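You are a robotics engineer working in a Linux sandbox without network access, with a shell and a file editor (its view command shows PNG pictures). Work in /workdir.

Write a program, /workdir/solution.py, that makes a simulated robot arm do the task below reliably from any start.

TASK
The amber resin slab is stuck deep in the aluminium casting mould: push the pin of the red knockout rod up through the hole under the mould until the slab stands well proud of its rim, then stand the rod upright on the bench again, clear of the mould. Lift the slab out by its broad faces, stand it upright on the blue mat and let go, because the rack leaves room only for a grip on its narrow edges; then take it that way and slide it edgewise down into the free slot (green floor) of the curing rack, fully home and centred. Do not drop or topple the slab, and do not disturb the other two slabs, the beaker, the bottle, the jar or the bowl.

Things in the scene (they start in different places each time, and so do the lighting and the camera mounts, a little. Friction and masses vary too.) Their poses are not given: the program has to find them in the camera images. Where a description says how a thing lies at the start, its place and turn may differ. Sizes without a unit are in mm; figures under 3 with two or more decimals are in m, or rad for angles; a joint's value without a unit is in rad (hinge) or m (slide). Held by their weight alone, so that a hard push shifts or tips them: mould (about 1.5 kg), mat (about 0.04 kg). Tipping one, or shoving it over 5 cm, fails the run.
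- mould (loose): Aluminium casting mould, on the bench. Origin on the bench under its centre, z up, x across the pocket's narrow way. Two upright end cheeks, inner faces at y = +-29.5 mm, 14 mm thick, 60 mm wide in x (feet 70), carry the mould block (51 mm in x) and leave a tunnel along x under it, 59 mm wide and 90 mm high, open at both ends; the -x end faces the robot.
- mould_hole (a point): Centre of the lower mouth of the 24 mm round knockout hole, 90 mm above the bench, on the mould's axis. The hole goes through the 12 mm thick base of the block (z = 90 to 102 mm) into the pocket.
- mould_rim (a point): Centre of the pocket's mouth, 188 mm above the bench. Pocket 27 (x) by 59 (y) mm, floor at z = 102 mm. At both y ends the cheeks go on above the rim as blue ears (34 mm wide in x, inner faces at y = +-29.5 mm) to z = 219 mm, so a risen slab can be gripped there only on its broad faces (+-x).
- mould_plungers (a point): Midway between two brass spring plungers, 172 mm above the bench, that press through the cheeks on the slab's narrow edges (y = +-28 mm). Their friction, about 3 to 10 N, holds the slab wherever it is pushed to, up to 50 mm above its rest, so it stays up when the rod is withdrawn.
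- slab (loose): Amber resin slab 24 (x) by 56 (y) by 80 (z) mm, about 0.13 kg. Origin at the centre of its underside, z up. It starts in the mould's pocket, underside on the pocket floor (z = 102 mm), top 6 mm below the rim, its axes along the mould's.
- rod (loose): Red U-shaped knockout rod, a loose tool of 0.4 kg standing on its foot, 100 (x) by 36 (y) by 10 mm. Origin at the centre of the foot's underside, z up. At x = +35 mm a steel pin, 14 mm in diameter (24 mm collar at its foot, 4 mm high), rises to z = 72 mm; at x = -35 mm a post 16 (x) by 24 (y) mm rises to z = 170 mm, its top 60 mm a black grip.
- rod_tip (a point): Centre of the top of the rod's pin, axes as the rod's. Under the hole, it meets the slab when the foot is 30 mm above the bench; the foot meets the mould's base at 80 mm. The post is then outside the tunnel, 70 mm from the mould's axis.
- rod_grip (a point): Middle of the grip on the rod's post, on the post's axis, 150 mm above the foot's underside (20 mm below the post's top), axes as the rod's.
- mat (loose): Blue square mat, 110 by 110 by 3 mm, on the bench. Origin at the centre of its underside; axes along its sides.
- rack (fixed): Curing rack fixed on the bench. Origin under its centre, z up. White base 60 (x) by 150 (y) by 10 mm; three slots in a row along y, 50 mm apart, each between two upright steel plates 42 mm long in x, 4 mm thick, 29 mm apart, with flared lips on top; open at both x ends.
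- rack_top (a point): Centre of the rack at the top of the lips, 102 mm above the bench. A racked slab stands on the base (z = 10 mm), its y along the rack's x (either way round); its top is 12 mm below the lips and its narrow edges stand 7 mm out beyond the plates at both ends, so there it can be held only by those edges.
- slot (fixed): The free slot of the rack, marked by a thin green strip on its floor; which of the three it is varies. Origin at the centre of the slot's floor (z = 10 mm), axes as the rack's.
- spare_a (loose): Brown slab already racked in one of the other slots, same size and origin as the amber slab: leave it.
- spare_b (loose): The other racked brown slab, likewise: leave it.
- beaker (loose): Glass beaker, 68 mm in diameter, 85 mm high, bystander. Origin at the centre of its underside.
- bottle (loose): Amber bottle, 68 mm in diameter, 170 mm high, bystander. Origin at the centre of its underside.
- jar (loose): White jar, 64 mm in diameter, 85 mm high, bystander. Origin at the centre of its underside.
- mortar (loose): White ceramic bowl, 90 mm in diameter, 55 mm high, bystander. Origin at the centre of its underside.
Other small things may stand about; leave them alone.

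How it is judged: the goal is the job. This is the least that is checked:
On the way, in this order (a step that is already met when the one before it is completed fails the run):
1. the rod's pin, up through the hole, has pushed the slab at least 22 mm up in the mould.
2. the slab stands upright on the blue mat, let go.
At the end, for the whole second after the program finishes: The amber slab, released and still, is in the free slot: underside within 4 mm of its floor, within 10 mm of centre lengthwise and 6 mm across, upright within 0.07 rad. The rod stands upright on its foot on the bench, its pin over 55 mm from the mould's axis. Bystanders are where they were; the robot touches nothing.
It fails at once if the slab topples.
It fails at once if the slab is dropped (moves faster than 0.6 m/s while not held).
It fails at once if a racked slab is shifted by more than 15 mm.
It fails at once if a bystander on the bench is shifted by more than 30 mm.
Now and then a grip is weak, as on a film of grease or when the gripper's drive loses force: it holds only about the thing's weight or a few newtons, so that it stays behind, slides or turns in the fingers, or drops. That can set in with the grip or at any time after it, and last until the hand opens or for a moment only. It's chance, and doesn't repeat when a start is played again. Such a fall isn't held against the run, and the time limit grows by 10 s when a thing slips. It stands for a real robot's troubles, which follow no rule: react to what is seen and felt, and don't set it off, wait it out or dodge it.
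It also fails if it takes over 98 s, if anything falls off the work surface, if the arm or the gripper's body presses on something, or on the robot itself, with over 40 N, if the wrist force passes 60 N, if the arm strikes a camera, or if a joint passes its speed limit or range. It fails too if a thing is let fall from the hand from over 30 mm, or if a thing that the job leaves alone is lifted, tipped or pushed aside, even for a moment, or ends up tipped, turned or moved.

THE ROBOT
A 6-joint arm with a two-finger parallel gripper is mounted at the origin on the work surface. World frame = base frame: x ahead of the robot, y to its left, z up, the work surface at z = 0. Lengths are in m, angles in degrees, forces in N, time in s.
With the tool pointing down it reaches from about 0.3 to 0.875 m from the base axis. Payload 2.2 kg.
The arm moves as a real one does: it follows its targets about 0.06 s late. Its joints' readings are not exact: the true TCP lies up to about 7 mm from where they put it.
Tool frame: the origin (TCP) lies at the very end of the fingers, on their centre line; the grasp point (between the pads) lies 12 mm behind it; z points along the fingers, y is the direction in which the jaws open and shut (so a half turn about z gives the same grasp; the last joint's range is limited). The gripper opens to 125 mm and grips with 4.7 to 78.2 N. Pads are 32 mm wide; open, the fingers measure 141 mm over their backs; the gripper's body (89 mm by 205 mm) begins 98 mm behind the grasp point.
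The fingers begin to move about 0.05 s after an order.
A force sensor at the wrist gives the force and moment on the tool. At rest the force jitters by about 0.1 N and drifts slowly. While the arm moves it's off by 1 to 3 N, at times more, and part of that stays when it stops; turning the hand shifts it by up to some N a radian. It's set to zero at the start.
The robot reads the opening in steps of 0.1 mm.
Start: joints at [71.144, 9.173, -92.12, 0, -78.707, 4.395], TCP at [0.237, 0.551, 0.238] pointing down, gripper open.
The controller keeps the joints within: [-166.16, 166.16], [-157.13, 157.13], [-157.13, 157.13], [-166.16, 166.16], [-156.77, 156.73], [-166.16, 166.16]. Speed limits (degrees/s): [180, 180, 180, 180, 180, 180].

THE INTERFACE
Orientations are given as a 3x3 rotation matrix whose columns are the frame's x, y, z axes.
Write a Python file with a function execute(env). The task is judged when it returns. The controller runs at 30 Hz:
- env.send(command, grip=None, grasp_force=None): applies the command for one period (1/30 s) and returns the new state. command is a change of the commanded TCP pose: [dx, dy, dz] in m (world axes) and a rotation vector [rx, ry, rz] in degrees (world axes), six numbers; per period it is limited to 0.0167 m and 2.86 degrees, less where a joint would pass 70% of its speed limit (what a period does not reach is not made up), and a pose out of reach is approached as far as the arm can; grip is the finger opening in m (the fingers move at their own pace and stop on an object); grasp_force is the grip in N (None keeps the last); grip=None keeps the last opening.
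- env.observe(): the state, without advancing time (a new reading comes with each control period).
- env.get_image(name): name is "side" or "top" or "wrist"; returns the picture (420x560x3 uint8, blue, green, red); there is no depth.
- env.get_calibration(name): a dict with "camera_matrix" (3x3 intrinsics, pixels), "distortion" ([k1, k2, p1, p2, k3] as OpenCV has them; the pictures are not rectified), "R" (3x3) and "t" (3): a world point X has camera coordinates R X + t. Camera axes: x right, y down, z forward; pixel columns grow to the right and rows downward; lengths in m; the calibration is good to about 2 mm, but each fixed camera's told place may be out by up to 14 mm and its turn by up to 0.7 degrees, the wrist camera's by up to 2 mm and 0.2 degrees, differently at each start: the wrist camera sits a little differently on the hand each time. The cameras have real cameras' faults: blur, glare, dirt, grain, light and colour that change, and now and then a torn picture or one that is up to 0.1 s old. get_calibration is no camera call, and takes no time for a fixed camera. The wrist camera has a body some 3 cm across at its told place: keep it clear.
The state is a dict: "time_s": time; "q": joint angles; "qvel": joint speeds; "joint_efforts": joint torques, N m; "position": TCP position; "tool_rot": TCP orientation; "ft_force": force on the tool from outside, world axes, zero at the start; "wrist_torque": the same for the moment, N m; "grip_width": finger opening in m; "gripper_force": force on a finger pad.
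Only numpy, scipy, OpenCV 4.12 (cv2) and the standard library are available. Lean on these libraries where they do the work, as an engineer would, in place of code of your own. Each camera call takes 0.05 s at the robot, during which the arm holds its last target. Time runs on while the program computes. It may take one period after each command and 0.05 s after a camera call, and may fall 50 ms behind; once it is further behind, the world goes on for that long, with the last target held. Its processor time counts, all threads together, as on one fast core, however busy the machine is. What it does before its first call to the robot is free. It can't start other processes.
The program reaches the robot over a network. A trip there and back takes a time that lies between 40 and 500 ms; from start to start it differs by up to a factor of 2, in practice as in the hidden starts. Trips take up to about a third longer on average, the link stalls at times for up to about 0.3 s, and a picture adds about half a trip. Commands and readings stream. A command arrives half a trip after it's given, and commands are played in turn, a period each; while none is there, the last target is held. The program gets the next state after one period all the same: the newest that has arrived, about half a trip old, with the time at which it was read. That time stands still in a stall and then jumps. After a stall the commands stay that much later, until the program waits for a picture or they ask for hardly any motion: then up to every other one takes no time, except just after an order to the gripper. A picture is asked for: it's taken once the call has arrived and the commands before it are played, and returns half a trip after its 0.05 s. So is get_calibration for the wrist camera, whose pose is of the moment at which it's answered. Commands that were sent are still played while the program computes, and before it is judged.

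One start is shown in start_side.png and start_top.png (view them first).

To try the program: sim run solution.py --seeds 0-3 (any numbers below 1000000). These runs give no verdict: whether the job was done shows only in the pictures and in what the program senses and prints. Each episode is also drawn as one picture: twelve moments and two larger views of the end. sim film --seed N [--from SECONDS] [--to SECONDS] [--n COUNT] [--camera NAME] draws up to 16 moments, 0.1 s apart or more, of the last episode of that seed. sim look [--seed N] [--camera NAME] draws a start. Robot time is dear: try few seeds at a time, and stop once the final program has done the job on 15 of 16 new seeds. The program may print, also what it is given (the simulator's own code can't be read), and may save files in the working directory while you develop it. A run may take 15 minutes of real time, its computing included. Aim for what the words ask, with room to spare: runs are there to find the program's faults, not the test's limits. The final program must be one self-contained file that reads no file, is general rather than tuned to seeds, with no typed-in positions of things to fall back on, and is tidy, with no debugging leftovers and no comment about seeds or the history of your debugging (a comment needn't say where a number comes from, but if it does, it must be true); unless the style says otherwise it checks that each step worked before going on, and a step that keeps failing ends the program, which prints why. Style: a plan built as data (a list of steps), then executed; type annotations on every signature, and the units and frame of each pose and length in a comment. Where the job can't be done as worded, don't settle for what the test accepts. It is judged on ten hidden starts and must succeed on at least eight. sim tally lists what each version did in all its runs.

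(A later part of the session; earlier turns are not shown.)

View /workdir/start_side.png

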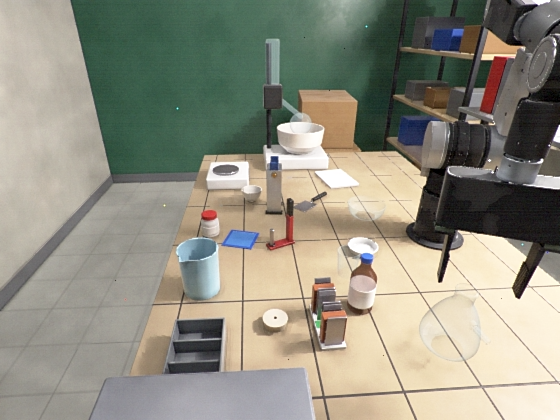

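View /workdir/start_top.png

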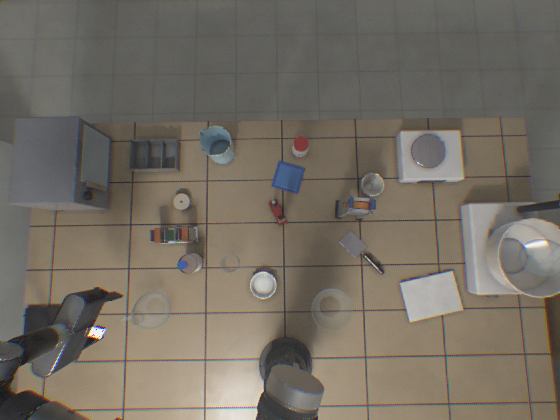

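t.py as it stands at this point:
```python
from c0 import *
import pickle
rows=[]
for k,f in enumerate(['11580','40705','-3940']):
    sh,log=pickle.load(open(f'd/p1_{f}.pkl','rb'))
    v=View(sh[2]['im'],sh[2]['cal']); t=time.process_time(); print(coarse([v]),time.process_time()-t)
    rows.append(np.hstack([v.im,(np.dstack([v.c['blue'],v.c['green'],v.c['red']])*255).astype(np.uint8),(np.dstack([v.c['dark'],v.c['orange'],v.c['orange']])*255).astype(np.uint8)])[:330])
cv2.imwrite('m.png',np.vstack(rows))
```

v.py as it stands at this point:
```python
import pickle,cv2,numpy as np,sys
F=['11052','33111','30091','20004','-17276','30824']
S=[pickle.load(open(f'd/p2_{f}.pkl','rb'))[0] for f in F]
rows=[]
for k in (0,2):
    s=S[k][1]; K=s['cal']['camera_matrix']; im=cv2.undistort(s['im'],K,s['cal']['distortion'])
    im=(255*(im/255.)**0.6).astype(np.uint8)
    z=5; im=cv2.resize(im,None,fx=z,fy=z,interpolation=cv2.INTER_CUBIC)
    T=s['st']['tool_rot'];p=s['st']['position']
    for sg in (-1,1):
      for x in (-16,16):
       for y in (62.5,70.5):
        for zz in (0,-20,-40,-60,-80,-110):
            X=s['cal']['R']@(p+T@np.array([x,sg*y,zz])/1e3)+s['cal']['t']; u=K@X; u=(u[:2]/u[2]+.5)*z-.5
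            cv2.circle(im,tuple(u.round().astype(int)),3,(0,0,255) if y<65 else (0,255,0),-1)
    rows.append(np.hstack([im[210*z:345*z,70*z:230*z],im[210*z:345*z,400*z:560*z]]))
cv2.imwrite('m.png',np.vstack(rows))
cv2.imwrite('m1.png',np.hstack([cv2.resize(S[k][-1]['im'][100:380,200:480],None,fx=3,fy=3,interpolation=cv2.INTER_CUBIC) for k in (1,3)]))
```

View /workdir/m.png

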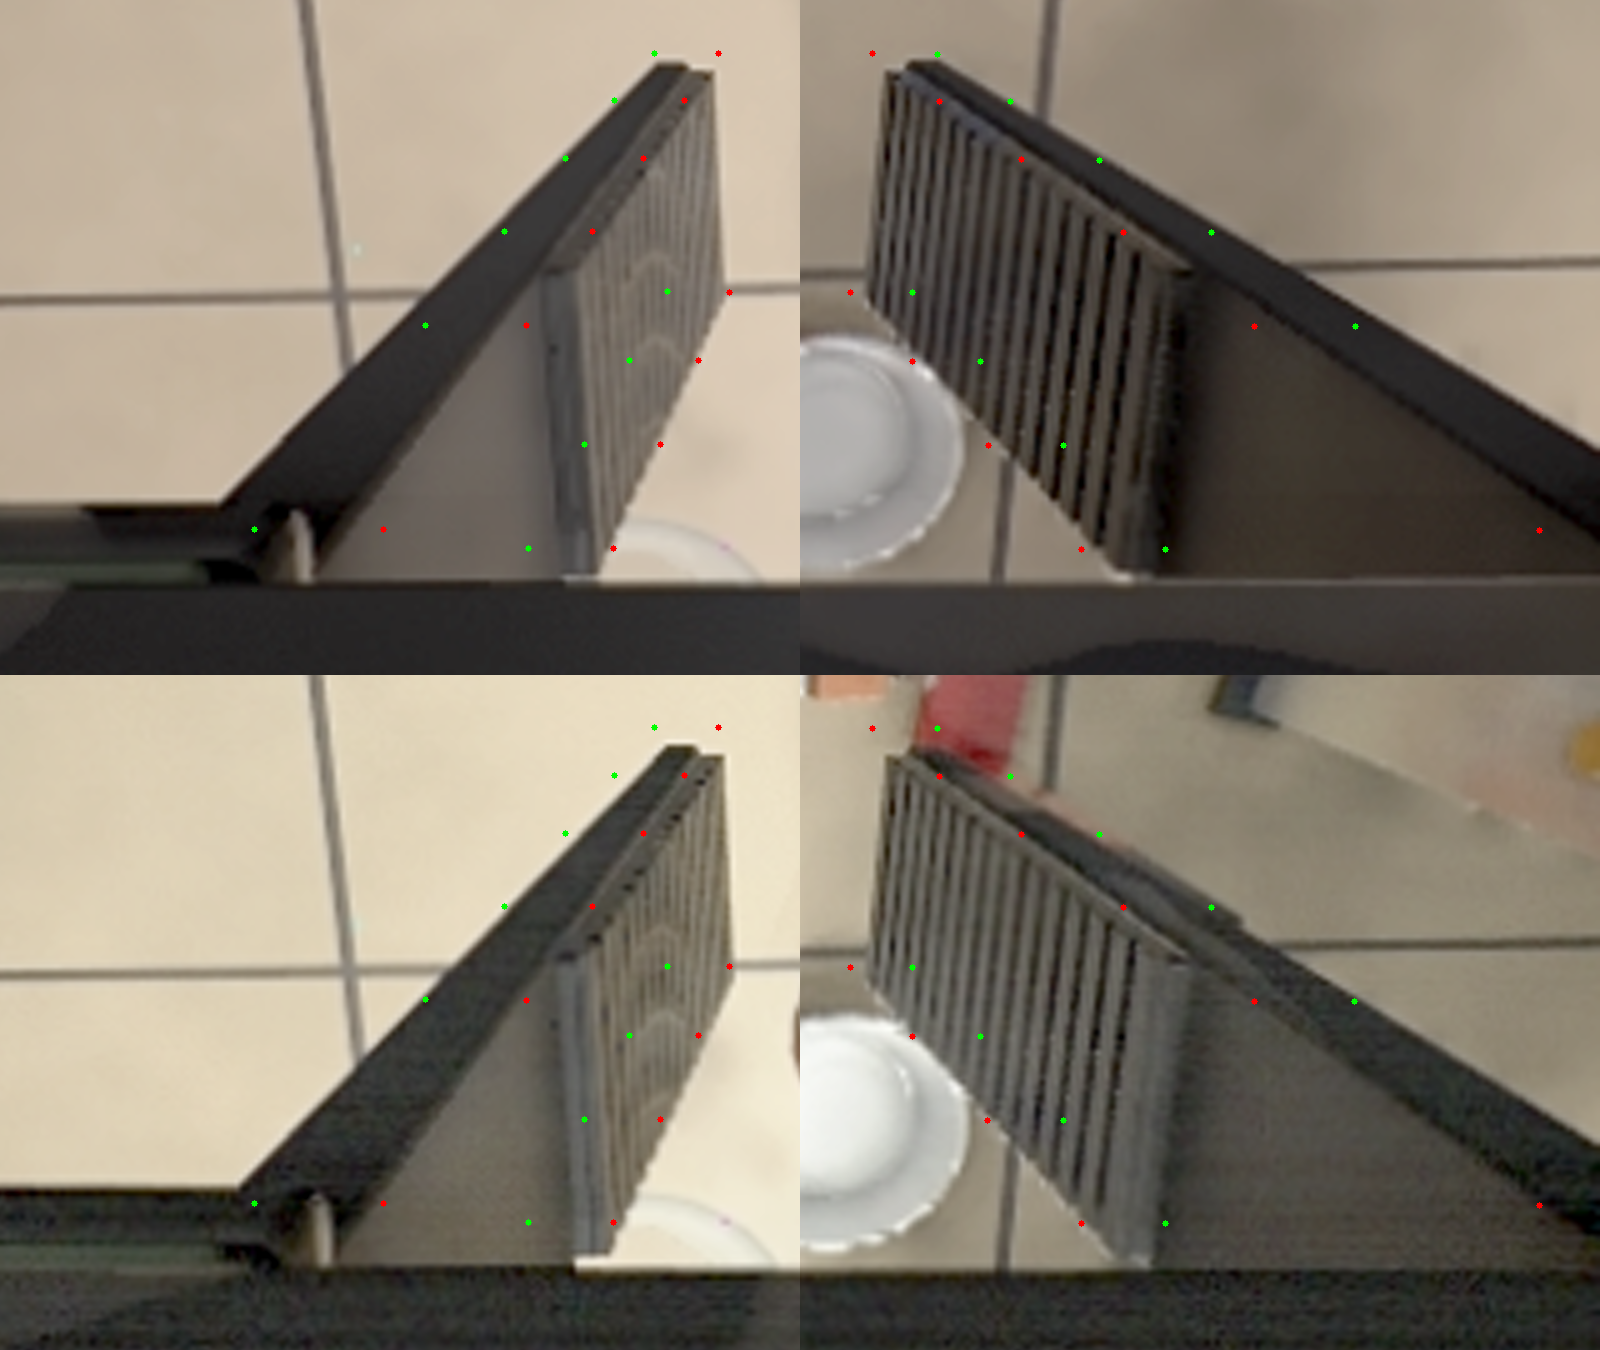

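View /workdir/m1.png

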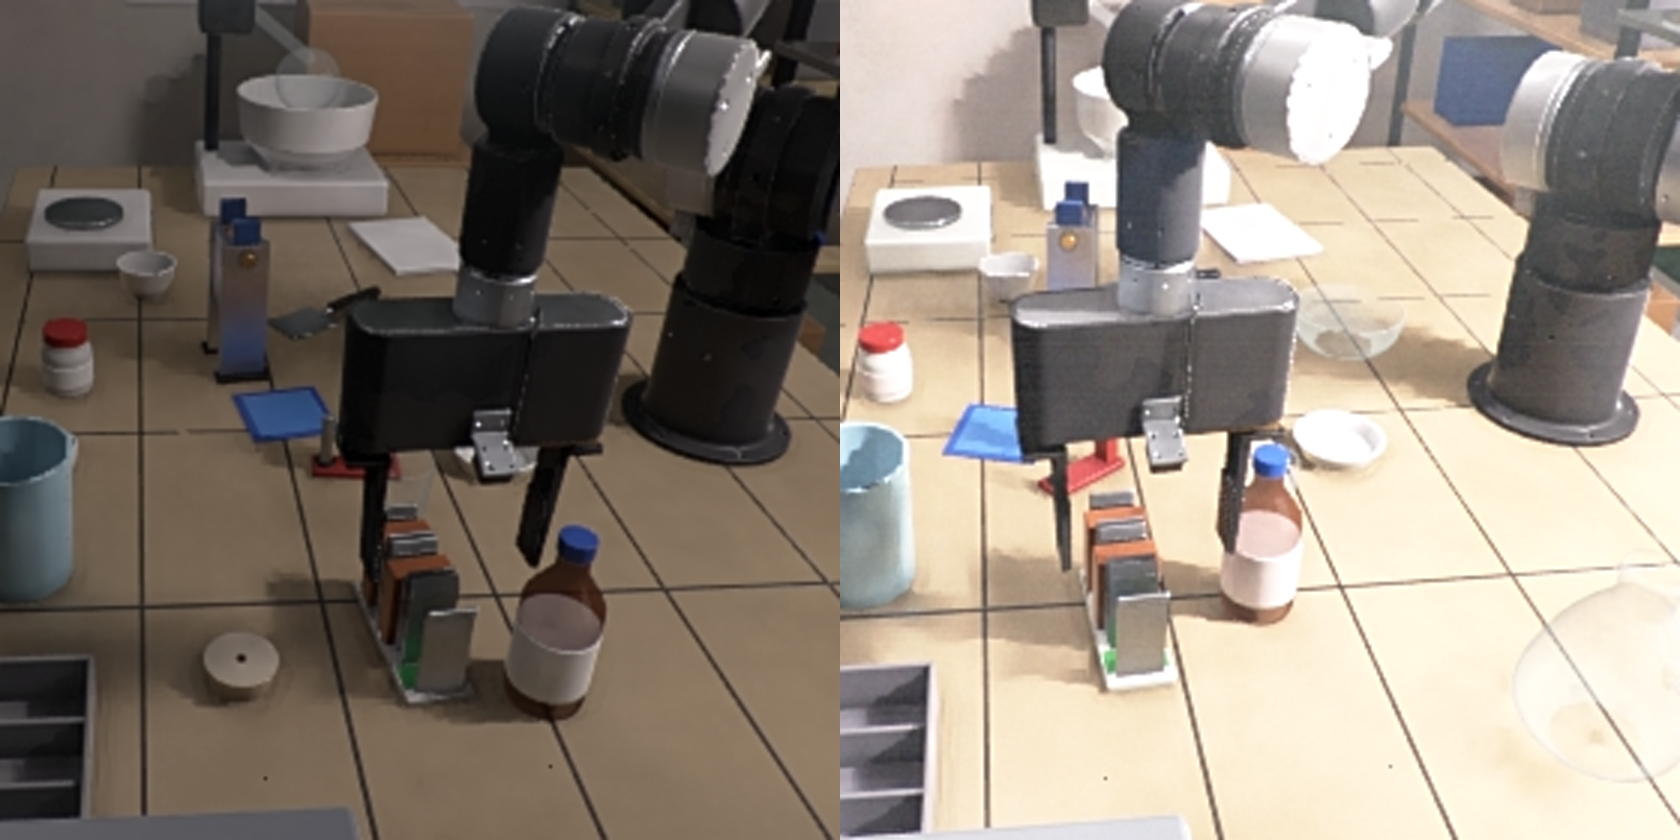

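```bash
cd /workdir; cat > a_vision.py <<'E'
"""Knock a resin slab out of its mould, turn the grip on the mat, and rack the slab.

Conventions: lengths are in m and angles in degrees unless a comment says mm or px. A pose is a
4x4 matrix; it is in the world (robot base) frame unless a comment names another. Things are
measured with the wrist camera from the pose and turn in which the hand will then work on them,
so that the error of the arm's joint readings is nearly the same in measuring and in working.
"""
from __future__ import annotations

import itertools
from dataclasses import dataclass, field
from typing import Any, Callable, Sequence

import cv2
import numpy as np
from scipy.ndimage import gaussian_filter1d
from scipy.spatial.transform import Rotation

Array = np.ndarray
MM = 1e-3
cv2.setNumThreads(1)


class StepFailed(Exception):
    """A step did not work. `resume` names the step to go on from; None repeats the same one."""

    def __init__(self, why: str, resume: str | None = None) -> None:
        super().__init__(why)
        self.resume = resume


# ------------------------------------------------------------------------------------ geometry

def shift(x: float = 0.0, y: float = 0.0, z: float = 0.0) -> Array:
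    """Pure translation, m."""
    pose = np.eye(4)
    pose[:3, 3] = x, y, z
    return pose


def turn(x: float = 0.0, y: float = 0.0, z: float = 0.0) -> Array:
    """Pure rotation by a rotation vector, degrees."""
    pose = np.eye(4)
    pose[:3, :3] = Rotation.from_rotvec([x, y, z], degrees=True).as_matrix()
    return pose


def inverse(pose: Array) -> Array:
    return np.linalg.inv(pose)


def apply(pose: Array, points: Array) -> Array:
    """Carry points (..., 3) from a pose's own frame into its parent frame."""
    return points @ pose[:3, :3].T + pose[:3, 3]


def yaw_of(pose: Array) -> float:
    """Heading of a pose's x axis about z, degrees."""
    return float(np.degrees(np.arctan2(pose[1, 0], pose[0, 0])))


def tilt_of(pose: Array) -> float:
    """Angle between a pose's z axis and its parent's, degrees."""
    return float(np.degrees(np.arccos(np.clip(pose[2, 2], -1.0, 1.0))))


def at_height(pose: Array, z: float) -> Array:
    """The same pose moved vertically to height z, m."""
    return shift(z=z - pose[2, 3]) @ pose


def upright(pose: Array) -> Array:
    """The pose with the same origin and heading and z straight up."""
    return shift(*pose[:3, 3]) @ turn(z=yaw_of(pose))


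def wrap(angle: float) -> float:
    return (angle + 180.0) % 360.0 - 180.0


def pointing_down(x: float, y: float, z: float, yaw: float) -> Array:
    """Tool pose with the TCP at x, y, z (m), fingers down, tool x (the camera's side) at yaw."""
    return shift(x, y, z) @ turn(z=yaw) @ turn(x=180.0)


# -------------------------------------------------------------------------------------- shapes

@dataclass(frozen=True)
class Shape:
    """What the camera can see of a thing, in the thing's own frame, m."""
    solids: tuple[tuple[Array, Array], ...] = ()  # (centre pose, half sizes) of boxes that hide
    edges: tuple[Array, ...] = ()                 # (2, 3) line segments that show in pictures

    def __add__(self, other: Shape) -> Shape:
        return Shape(self.solids + other.solids, self.edges + other.edges)

    def placed(self, pose: Array) -> Shape:
        return Shape(tuple((pose @ centre, half) for centre, half in self.solids),
                     tuple(apply(pose, edge) for edge in self.edges))

    def paired(self) -> Shape:
        """This shape and its copy half a turn about z."""
        return self + self.placed(turn(z=180.0))


Span = tuple[float, float]


def box(x: Span, y: Span, z: Span, outlined: bool = True) -> Shape:
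    """Box from its extents in mm."""
    spans = np.array([x, y, z]) * MM
    corners = np.array(list(itertools.product(*spans)))
    edges = tuple(corners[[a, a | bit]] for a in range(8) for bit in (1, 2, 4) if not a & bit)
    return Shape(((shift(*spans.mean(1)), np.ptp(spans, axis=1) / 2),), edges if outlined else ())


def line(*points: tuple[float, float, float]) -> Shape:
    """Polyline through points in mm."""
    return Shape(edges=tuple(np.array(pair) * MM for pair in zip(points, points[1:])))


def ring(x: float, z: float, radius: float) -> Shape:
    """Level circle about (x, 0, z), mm."""
    return line(*[(x + radius * np.cos(a), radius * np.sin(a), z)
                  for a in np.linspace(0.0, 2 * np.pi, 17)])


SLAB = box((-12, 12), (-28, 28), (0, 80))
MAT = box((-55, 55), (-55, 55), (0, 3))
MOULD = (box((13.5, 25.5), (-29.5, 29.5), (90, 188))              # pocket wall
         + box((-30, 30), (29.5, 43.5), (0, 188))                 # cheek
         + box((-17, 17), (29.5, 43.5), (188, 219))               # ear
         + box((-35, 35), (29.5, 51.5), (0, 6), outlined=False)   # foot
         + box((-8, 8), (43.5, 57), (164, 180), outlined=False)   # plunger
         ).paired() + box((-13.5, 13.5), (-29.5, 29.5), (90, 182), outlined=False)
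ROD = (box((-50, 50), (-18, 18), (0, 10)) + box((-43, -27), (-12, 12), (10, 170))
       + box((29, 41), (-6, 6), (10, 71), outlined=False) + ring(35, 72, 7) + ring(35, 14, 12))
SLOT_WALLS = (box((-21, 21), (14.5, 18.5), (10, 90))
              + box((-21, 21), (0, 3), (0, 13.5)).placed(shift(0, 14.5 * MM, 90 * MM) @ turn(x=-25))
              ).paired()
SLOT_PLACES = (-50 * MM, 0.0, 50 * MM)  # y of the slots in the rack's frame
RACK_FLOOR = 10 * MM                    # z of the slots' floor in the rack's frame


def rack_shape(free_y: float) -> Shape:
    """The rack with a slab in every slot but the one at free_y (rack frame, m)."""
    shape = box((-30, 30), (-75, 75), (0, 10))
    for y in SLOT_PLACES:
        shape += SLOT_WALLS.placed(shift(y=y))
        if y != free_y:
            shape += SLAB.placed(shift(0, y, RACK_FLOOR) @ turn(z=90))
    return shape


def finger_shape(width: float) -> Shape:
    """The fingers at an opening (m) in the tool frame, outlined at the pads' far edges."""
    gap = width / 2 / MM
    shape = Shape()
    for side in (-1, 1):
        shape += box((-18, 18), tuple(sorted((side * (gap - 1), side * (gap + 12)))), (-110, 2), False)
    return shape


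def pad_outline(width: float) -> Shape:
    """The pad edges that stand against the bench in the wrist picture, tool frame."""
    gap = width / 2 / MM
    return sum((line((14, y, 0), (-16, y, 0), (-16, y, -55)) for y in (-gap, gap)), Shape())


# -------------------------------------------------------------------------------------- vision

HAND_ROW = 318  # px; below this row the wrist picture shows only the gripper's body


@dataclass
class View:
    """A rectified picture and where it was taken from."""
    image: Array    # BGR, float
    matrix: Array   # 3x3 intrinsics, px
    camera: Array   # camera pose
    tool: Array     # tool pose
    width: float    # finger opening, m
    maps: dict[str, Array] = field(default_factory=dict)

    def project(self, points: Array) -> Array:
        """Pixels (..., 2) of world points (..., 3)."""
        rays = apply(inverse(self.camera), points) @ self.matrix.T
        return rays[..., :2] / rays[..., 2:]

    def sees(self, points: Array, blockers: Shape) -> Array:
        """Which world points (n, 3) are in the picture and not behind a blocker (world frame)."""
        column, row = self.project(points).T
        seen = (column > 6) & (column < self.image.shape[1] - 6) & (row > 6) & (row < HAND_ROW)
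        for centre, half in blockers.solids:
            local = inverse(centre)
            eye = apply(local, self.camera[:3, 3])
            ray = apply(local, points) - eye + 1e-12
            cuts = np.array([(sign * (half - 0.3 * MM) - eye) / ray for sign in (-1, 1)])
            enter, leave = cuts.min(0).max(1), cuts.max(0).min(1)
            seen &= (enter > leave) | (enter > 1.0)
        return seen

    def fingers(self) -> Shape:
        return finger_shape(self.width).placed(self.tool)


@dataclass(frozen=True)
class Fit:
    pose: Array
    support: float  # share of the outline that lies on edges in the pictures


EDGE_STEP = 0.5   # px between samples across an edge
EDGE_LEVEL = 0.035  # change of log brightness per px that counts as half an edge


def outline_points(shape: Shape) -> tuple[Array, Array]:
    """Points about 2.5 mm apart on a shape's edges, and the edges' directions there."""
    points, directions = [], []
    for start, end in shape.edges:
        length = np.linalg.norm(end - start)
        count = max(1, int(length / (2.5 * MM)))
        points.append(start + np.outer((np.arange(count) + 0.5) / count, end - start))
        directions.append(np.tile((end - start) / length, (count, 1)))
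    return np.vstack(points), np.vstack(directions)


def nudge(delta: Array) -> Array:
    """Pose of a small motion (x, y, z in m, then a rotation vector in degrees)."""
    return shift(*delta[:3]) @ turn(*delta[3:])


def edge_profiles(view: View, shape: Shape, pose: Array, blockers: Shape,
                  reach: float) -> tuple[Array, Array]:
    """Edge strength across the visible outline out to +-reach px, and the px by which each
    outline point moves across its edge per unit of `nudge` in the shape's frame."""
    local, directions = outline_points(shape)
    world = apply(pose, local)
    pixels = view.project(world)
    along = view.project(apply(pose, local + directions * MM)) - pixels
    scale = np.linalg.norm(along, axis=1)
    # Foreshortened edges are thinned out so that every pixel of outline counts about alike.
    keep = view.sees(world, shape.placed(pose) + blockers)
    keep &= (np.arange(len(local)) * 0.618) % 1.0 < scale
    local, pixels, along = local[keep], pixels[keep], along[keep] / scale[keep, None]
    offsets = np.arange(-reach, reach + EDGE_STEP / 2, EDGE_STEP)
    if not keep.any():
        return np.zeros((0, len(offsets))), np.zeros((0, 6))
    across = along[:, ::-1] * (1, -1)
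    steps = np.array([1e-4] * 3 + [0.05] * 3)
    rates = np.stack([((view.project(apply(pose @ nudge(delta), local)) - pixels) * across).sum(1)
                      for delta in np.diag(steps)], axis=1) / steps
    if "log" not in view.maps:
        view.maps["log"] = np.log(view.image + np.float32(0.5 * np.median(view.image[:HAND_ROW])))
    grid = pixels[:, None] + offsets[:, None] * across[:, None]
    colours = np.mean([cv2.remap(view.maps["log"], (grid + slide * along[:, None]).astype(np.float32),
                                 None, cv2.INTER_LINEAR, borderMode=cv2.BORDER_REPLICATE)
                       for slide in (-1.2, 0.0, 1.2)], axis=0)
    slope = gaussian_filter1d(colours, 0.6 / EDGE_STEP, axis=1, order=1) / EDGE_STEP
    return np.sqrt((slope ** 2).mean(2)), rates


def fit_shape(views: Sequence[View], shape: Shape, guess: Array, spread: Sequence[float],
              blockers: Shape = Shape(), fingers_hide: bool = True) -> Fit:
    """Lay a shape's outline on the edges in the pictures, starting from a guessed pose.

    spread: how far the guess may be out along (mm) and about (degrees) the shape's own axes.
    blockers: other things that can hide the shape, world frame.
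    """
    limits = np.array(spread, float) * ([MM] * 3 + [1.0] * 3)

    def profiles(pose: Array, reach: float) -> tuple[Array, Array]:
        parts = [edge_profiles(view, shape, pose,
                               blockers + view.fingers() if fingers_hide else blockers, reach)
                 for view in views]
        return np.vstack([p[0] for p in parts]), np.vstack([p[1] for p in parts])

    # Grid search, the outline taken to move linearly with the pose.
    reach = 30.0
    strength, rates = profiles(guess, reach)
    if len(rates) < 20:
        return Fit(guess, 0.0)
    travel = np.sqrt((rates ** 2).mean(0)) * limits  # px
    pitch = 1.0
    while np.prod(2 * np.floor(travel / pitch) + 1) > 5000:
        pitch *= 1.1
    counts = np.floor(travel / pitch).astype(int)
    trials = np.array(list(itertools.product(
        *[np.linspace(-limit, limit, 2 * n + 1) if n else [0.0] for limit, n in zip(limits, counts)])))
    merit = gaussian_filter1d(strength / (strength + EDGE_LEVEL), 0.5 * pitch / EDGE_STEP, axis=1)
    some = np.arange(0, len(rates), 1 + len(rates) // 400)
    cells = np.rint((trials @ rates[some].T + reach) / EDGE_STEP).astype(int)
    total = trials[merit[some, cells.clip(0, merit.shape[1] - 1)].mean(1).argmax()]

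    # Robust Gauss-Newton on the nearest edges, within a shrinking window.
    free = limits > 0
    for window in (2.5, 2.0, 1.5, 1.0, 1.0):  # px
        reach = 6.0
        strength, rates = profiles(guess @ nudge(total), reach)
        if len(rates) < 20:
            return Fit(guess, 0.0)
        offsets = np.arange(1, strength.shape[1] - 1) * EDGE_STEP - reach
        left, middle, right = strength[:, :-2], strength[:, 1:-1], strength[:, 2:]
        peaks = middle * ((middle > left) & (middle >= right))
        best = (peaks * np.exp(-0.5 * (offsets / window) ** 2)).argmax(1)
        pick = np.arange(len(best)), best
        bend = np.minimum(left[pick] + right[pick] - 2 * middle[pick], -1e-9)
        misfit = offsets[best] + EDGE_STEP * np.clip((left[pick] - right[pick]) / (2 * bend), -1, 1)
        trust = peaks[pick] ** 2 / (peaks[pick] ** 2 + EDGE_LEVEL ** 2)
        jacobian, prior = rates[:, free], 4.0 / limits[free] ** 2
        step = np.zeros(free.sum())
        for _ in range(4):
            weight = trust / (1 + ((misfit - jacobian @ step) / (0.6 * window)) ** 2) ** 2
            step = np.linalg.solve((jacobian.T * weight) @ jacobian + np.diag(prior),
                                   jacobian.T @ (weight * misfit) - prior * total[free])
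        total[free] += step
    on_edge = (np.abs(misfit - jacobian @ step) < 1.2) & (peaks[pick] > 0.5 * EDGE_LEVEL)
    return Fit(guess @ nudge(total), float(on_edge.mean()))

E
cat > dv.py <<'E'
from a_vision import *
import pickle,time
np.set_printoptions(precision=2,suppress=True,linewidth=170)
def mk(s):
    c=s['cal'];K=c['camera_matrix'];E=np.eye(4);E[:3,:3]=c['R'];E[:3,3]=c['t']
    T=np.eye(4);T[:3,:3]=s['st']['tool_rot'];T[:3,3]=s['st']['position']
    return View(cv2.undistort(s['im'],K,c['distortion']).astype(np.float32),K,inverse(E),T,s['st']['grip_width'])
def draw(v,shape,pose,z=3,size=200,bl=None,txt=''):
    P,_=outline_points(shape);W=apply(pose,P);k=v.sees(W,shape.placed(pose)+(v.fingers() if bl is None else bl));u=v.project(W)
    c=u[k].mean(0) if k.any() else np.array([280,200]);x0=int(np.clip(c[0]-size/2,0,560-size));y0=int(np.clip(c[1]-size/2,0,420-size))
    im=v.image[y0:y0+size,x0:x0+size];im=np.clip(im*min(2,150/np.median(im)),0,255).astype(np.uint8)
    im=cv2.resize(im,None,fx=z,fy=z,interpolation=cv2.INTER_CUBIC)
    for p in u[k]: cv2.circle(im,tuple((((p-(x0,y0)+.5)*z-.5)*4).round().astype(int)),4,(255,0,255),-1,shift=2)
    cv2.putText(im,txt,(5,18),0,.55,(0,0,255),2)
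    return im
def tile(ims,n,name):
    while len(ims)%n: ims.append(ims[0]*0)
    cv2.imwrite(name,np.vstack([np.hstack(ims[i:i+n]) for i in range(0,len(ims),n)]))
def vec(p): return np.r_[p[:3,3]*1e3,Rotation.from_matrix(p[:3,:3]).as_rotvec(degrees=True)]
F=['11052','33111','30091','20004','-17276','30824']
def load(): return [pickle.load(open(f'd/p2_{f}.pkl','rb')) for f in F]
E
cat > t.py <<'E'
from dv import *
I={k:[] for k in ('mould','rod','rack')}
for sh,o in load():
    V={s['tag']:mk(s) for s in sh if s['name']=='wrist'}; SV=[mk(s) for s in sh if s['tag']=='survey']
    for v in SV:
        f=fit_shape([v],pad_outline(v.width),v.tool,(3,3,3,0,0,0),fingers_hide=False); print('  pads',vec(inverse(v.tool)@f.pose)[:3],f.support)
    for k,shape,tags in (('mould',MOULD,['mould']),('rod',ROD,['rod']),('rack',rack_shape(o['rack'][4]*MM),['rack2','rack'])):
        g=shift(o[k][1],o[k][2],0)@turn(z=o[k][3])
        for vs in [[V[t]] for t in tags]+[SV]:
            t=time.process_time();f=fit_shape(vs,shape,g,(10,10,7,0,0,8));print(k,len(vs),vec(f.pose),round(f.support,2),round(time.process_time()-t,2))
            if vs[0] is V[tags[0]]: I[k].append(draw(vs[0],shape,f.pose))
for k in I: tile(I[k],3,f'm_{k}.png')
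E
python3 t.py
```

View /workdir/m_mould.png

View /workdir/m_rack.png

```text
  pads [ 1.24  0.25 -3.62] 1.0
  pads [ 1.2   0.23 -3.65] 1.0
  pads [-0.75  2.11  0.64] 0.803030303030303
mould 1 [ 534.02 -133.17   -4.1     0.      0.      3.46] 0.89 0.59
mould 3 [ 536.24 -132.75   -2.39    0.      0.      1.68] 0.71 0.72
rod 1 [554.17  13.45  -4.78   0.     0.    18.91] 0.83 0.38
rod 3 [556.52  14.34   0.86   0.     0.    18.41] 0.74 0.23
rack 1 [576.86 263.99  -1.17   0.     0.    -5.14] 0.82 0.66
rack 1 [576.95 264.25  -1.13   0.     0.    -5.21] 0.89 0.65
rack 3 [573.33 266.04  -2.19   0.     0.    -5.28] 0.78 1.09
  pads [ 1.09  1.08 -3.09] 0.9545454545454546
  pads [ 1.2   1.12 -3.12] 1.0
  pads [-0.62  2.76  0.45] 0.8484848484848485
mould 1 [ 570.73 -163.93   -5.12    0.      0.      8.67] 0.88 0.45
mould 3 [ 574.39 -163.52   -0.26    0.      0.      9.27] 0.7 0.73
rod 1 [453.82  90.83  -4.6    0.     0.    -4.63] 0.9 0.32
rod 3 [453.    89.12  -0.93   0.     0.    -4.15] 0.76 0.21
rack 1 [453.34 357.46  -1.93   0.     0.     7.87] 0.9 0.58
rack 1 [453.31 357.52  -3.02   0.     0.     8.01] 0.91 0.51
rack 3 [450.21 357.7   -0.22   0.     0.     7.33] 0.78 1.02
  pads [-0.36  0.93 -2.37] 0.9696969696969697
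  pads [-0.33  0.83 -1.47] 0.8939393939393939
  pads [-0.34  0.82 -2.33] 0.9393939393939394
mould 1 [ 474.37 -111.41   -4.55    0.      0.    -12.27] 0.9 0.59
mould 3 [ 475.56 -115.56    3.27    0.      0.    -13.62] 0.75 0.78
rod 1 [465.71  39.07  -7.43   0.     0.    -6.38] 0.84 0.31
rod 3 [466.64  33.4   -1.9    0.     0.    -6.04] 0.84 0.25
rack 1 [507.13 165.21  -2.69   0.     0.     2.43] 0.87 0.69
rack 1 [505.67 165.55  -3.95   0.     0.     1.85] 0.85 0.6
rack 3 [503.77 162.93   1.02   0.     0.     2.6 ] 0.83 1.06
  pads [-0.22  0.47 -3.8 ] 0.9696969696969697
  pads [-0.1   0.49 -3.82] 0.9848484848484849
  pads [-0.17  0.43 -0.93] 0.8484848484848485
mould 1 [ 569.94 -209.21   -4.29    0.      0.    -11.33] 0.92 0.58
mould 3 [ 570.98 -209.39    1.93    0.      0.    -11.19] 0.71 0.64
rod 1 [584.13 104.96  -5.99   0.     0.    37.91] 0.78 0.24
rod 3 [585.15 103.02  -1.67   0.     0.    37.9 ] 0.72 0.4
rack 1 [568.02 337.06  -1.61   0.     0.     4.9 ] 0.89 0.59
rack 1 [567.37 337.43  -3.69   0.     0.     4.48] 0.9 0.56
rack 3 [562.94 337.34   0.09   0.     0.     4.52] 0.83 0.88
  pads [ 1.13  0.3  -3.51] 1.0
  pads [ 1.1   0.31 -3.56] 1.0
  pads [-0.83  2.14  0.36] 0.7727272727272727
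mould 1 [ 487.9  -260.91   -4.09    0.      0.      1.64] 0.88 0.51
mould 3 [ 490.41 -260.26    0.49    0.      0.      0.94] 0.74 0.67
rod 1 [484.35 -45.19  -4.57   0.     0.   -18.5 ] 0.93 0.29
rod 3 [486.62 -47.33  -1.43   0.     0.   -19.37] 0.77 0.63
rack 1 [612.32 140.43  -0.77   0.     0.   -10.94] 0.85 0.6
rack 1 [612.43 141.55  -1.8    0.     0.   -10.92] 0.89 0.61
rack 3 [609.71 142.97   0.92   0.     0.   -10.33] 0.78 0.81
  pads [ 2.86 -1.35 -2.53] 1.0
  pads [ 2.91 -1.32 -2.53] 1.0
  pads [ 2.85 -1.35 -2.39] 0.9848484848484849
mould 1 [ 505.87 -154.68   -5.78    0.      0.      1.04] 0.8 0.39
mould 3 [ 507.46 -151.64   -1.06    0.      0.      2.27] 0.65 0.73
rod 1 [434.32 140.6   -5.69   0.     0.     0.39] 0.86 0.27
rod 3 [435.54 143.04  -1.83   0.     0.     0.73] 0.71 0.66
rack 1 [594.53 204.17  -2.61   0.     0.    -8.35] 0.8 0.68
rack 1 [594.75 204.17  -2.24   0.     0.    -8.34] 0.8 0.63
rack 3 [594.24 209.96   0.29   0.     0.    -5.72] 0.74 1.03
```

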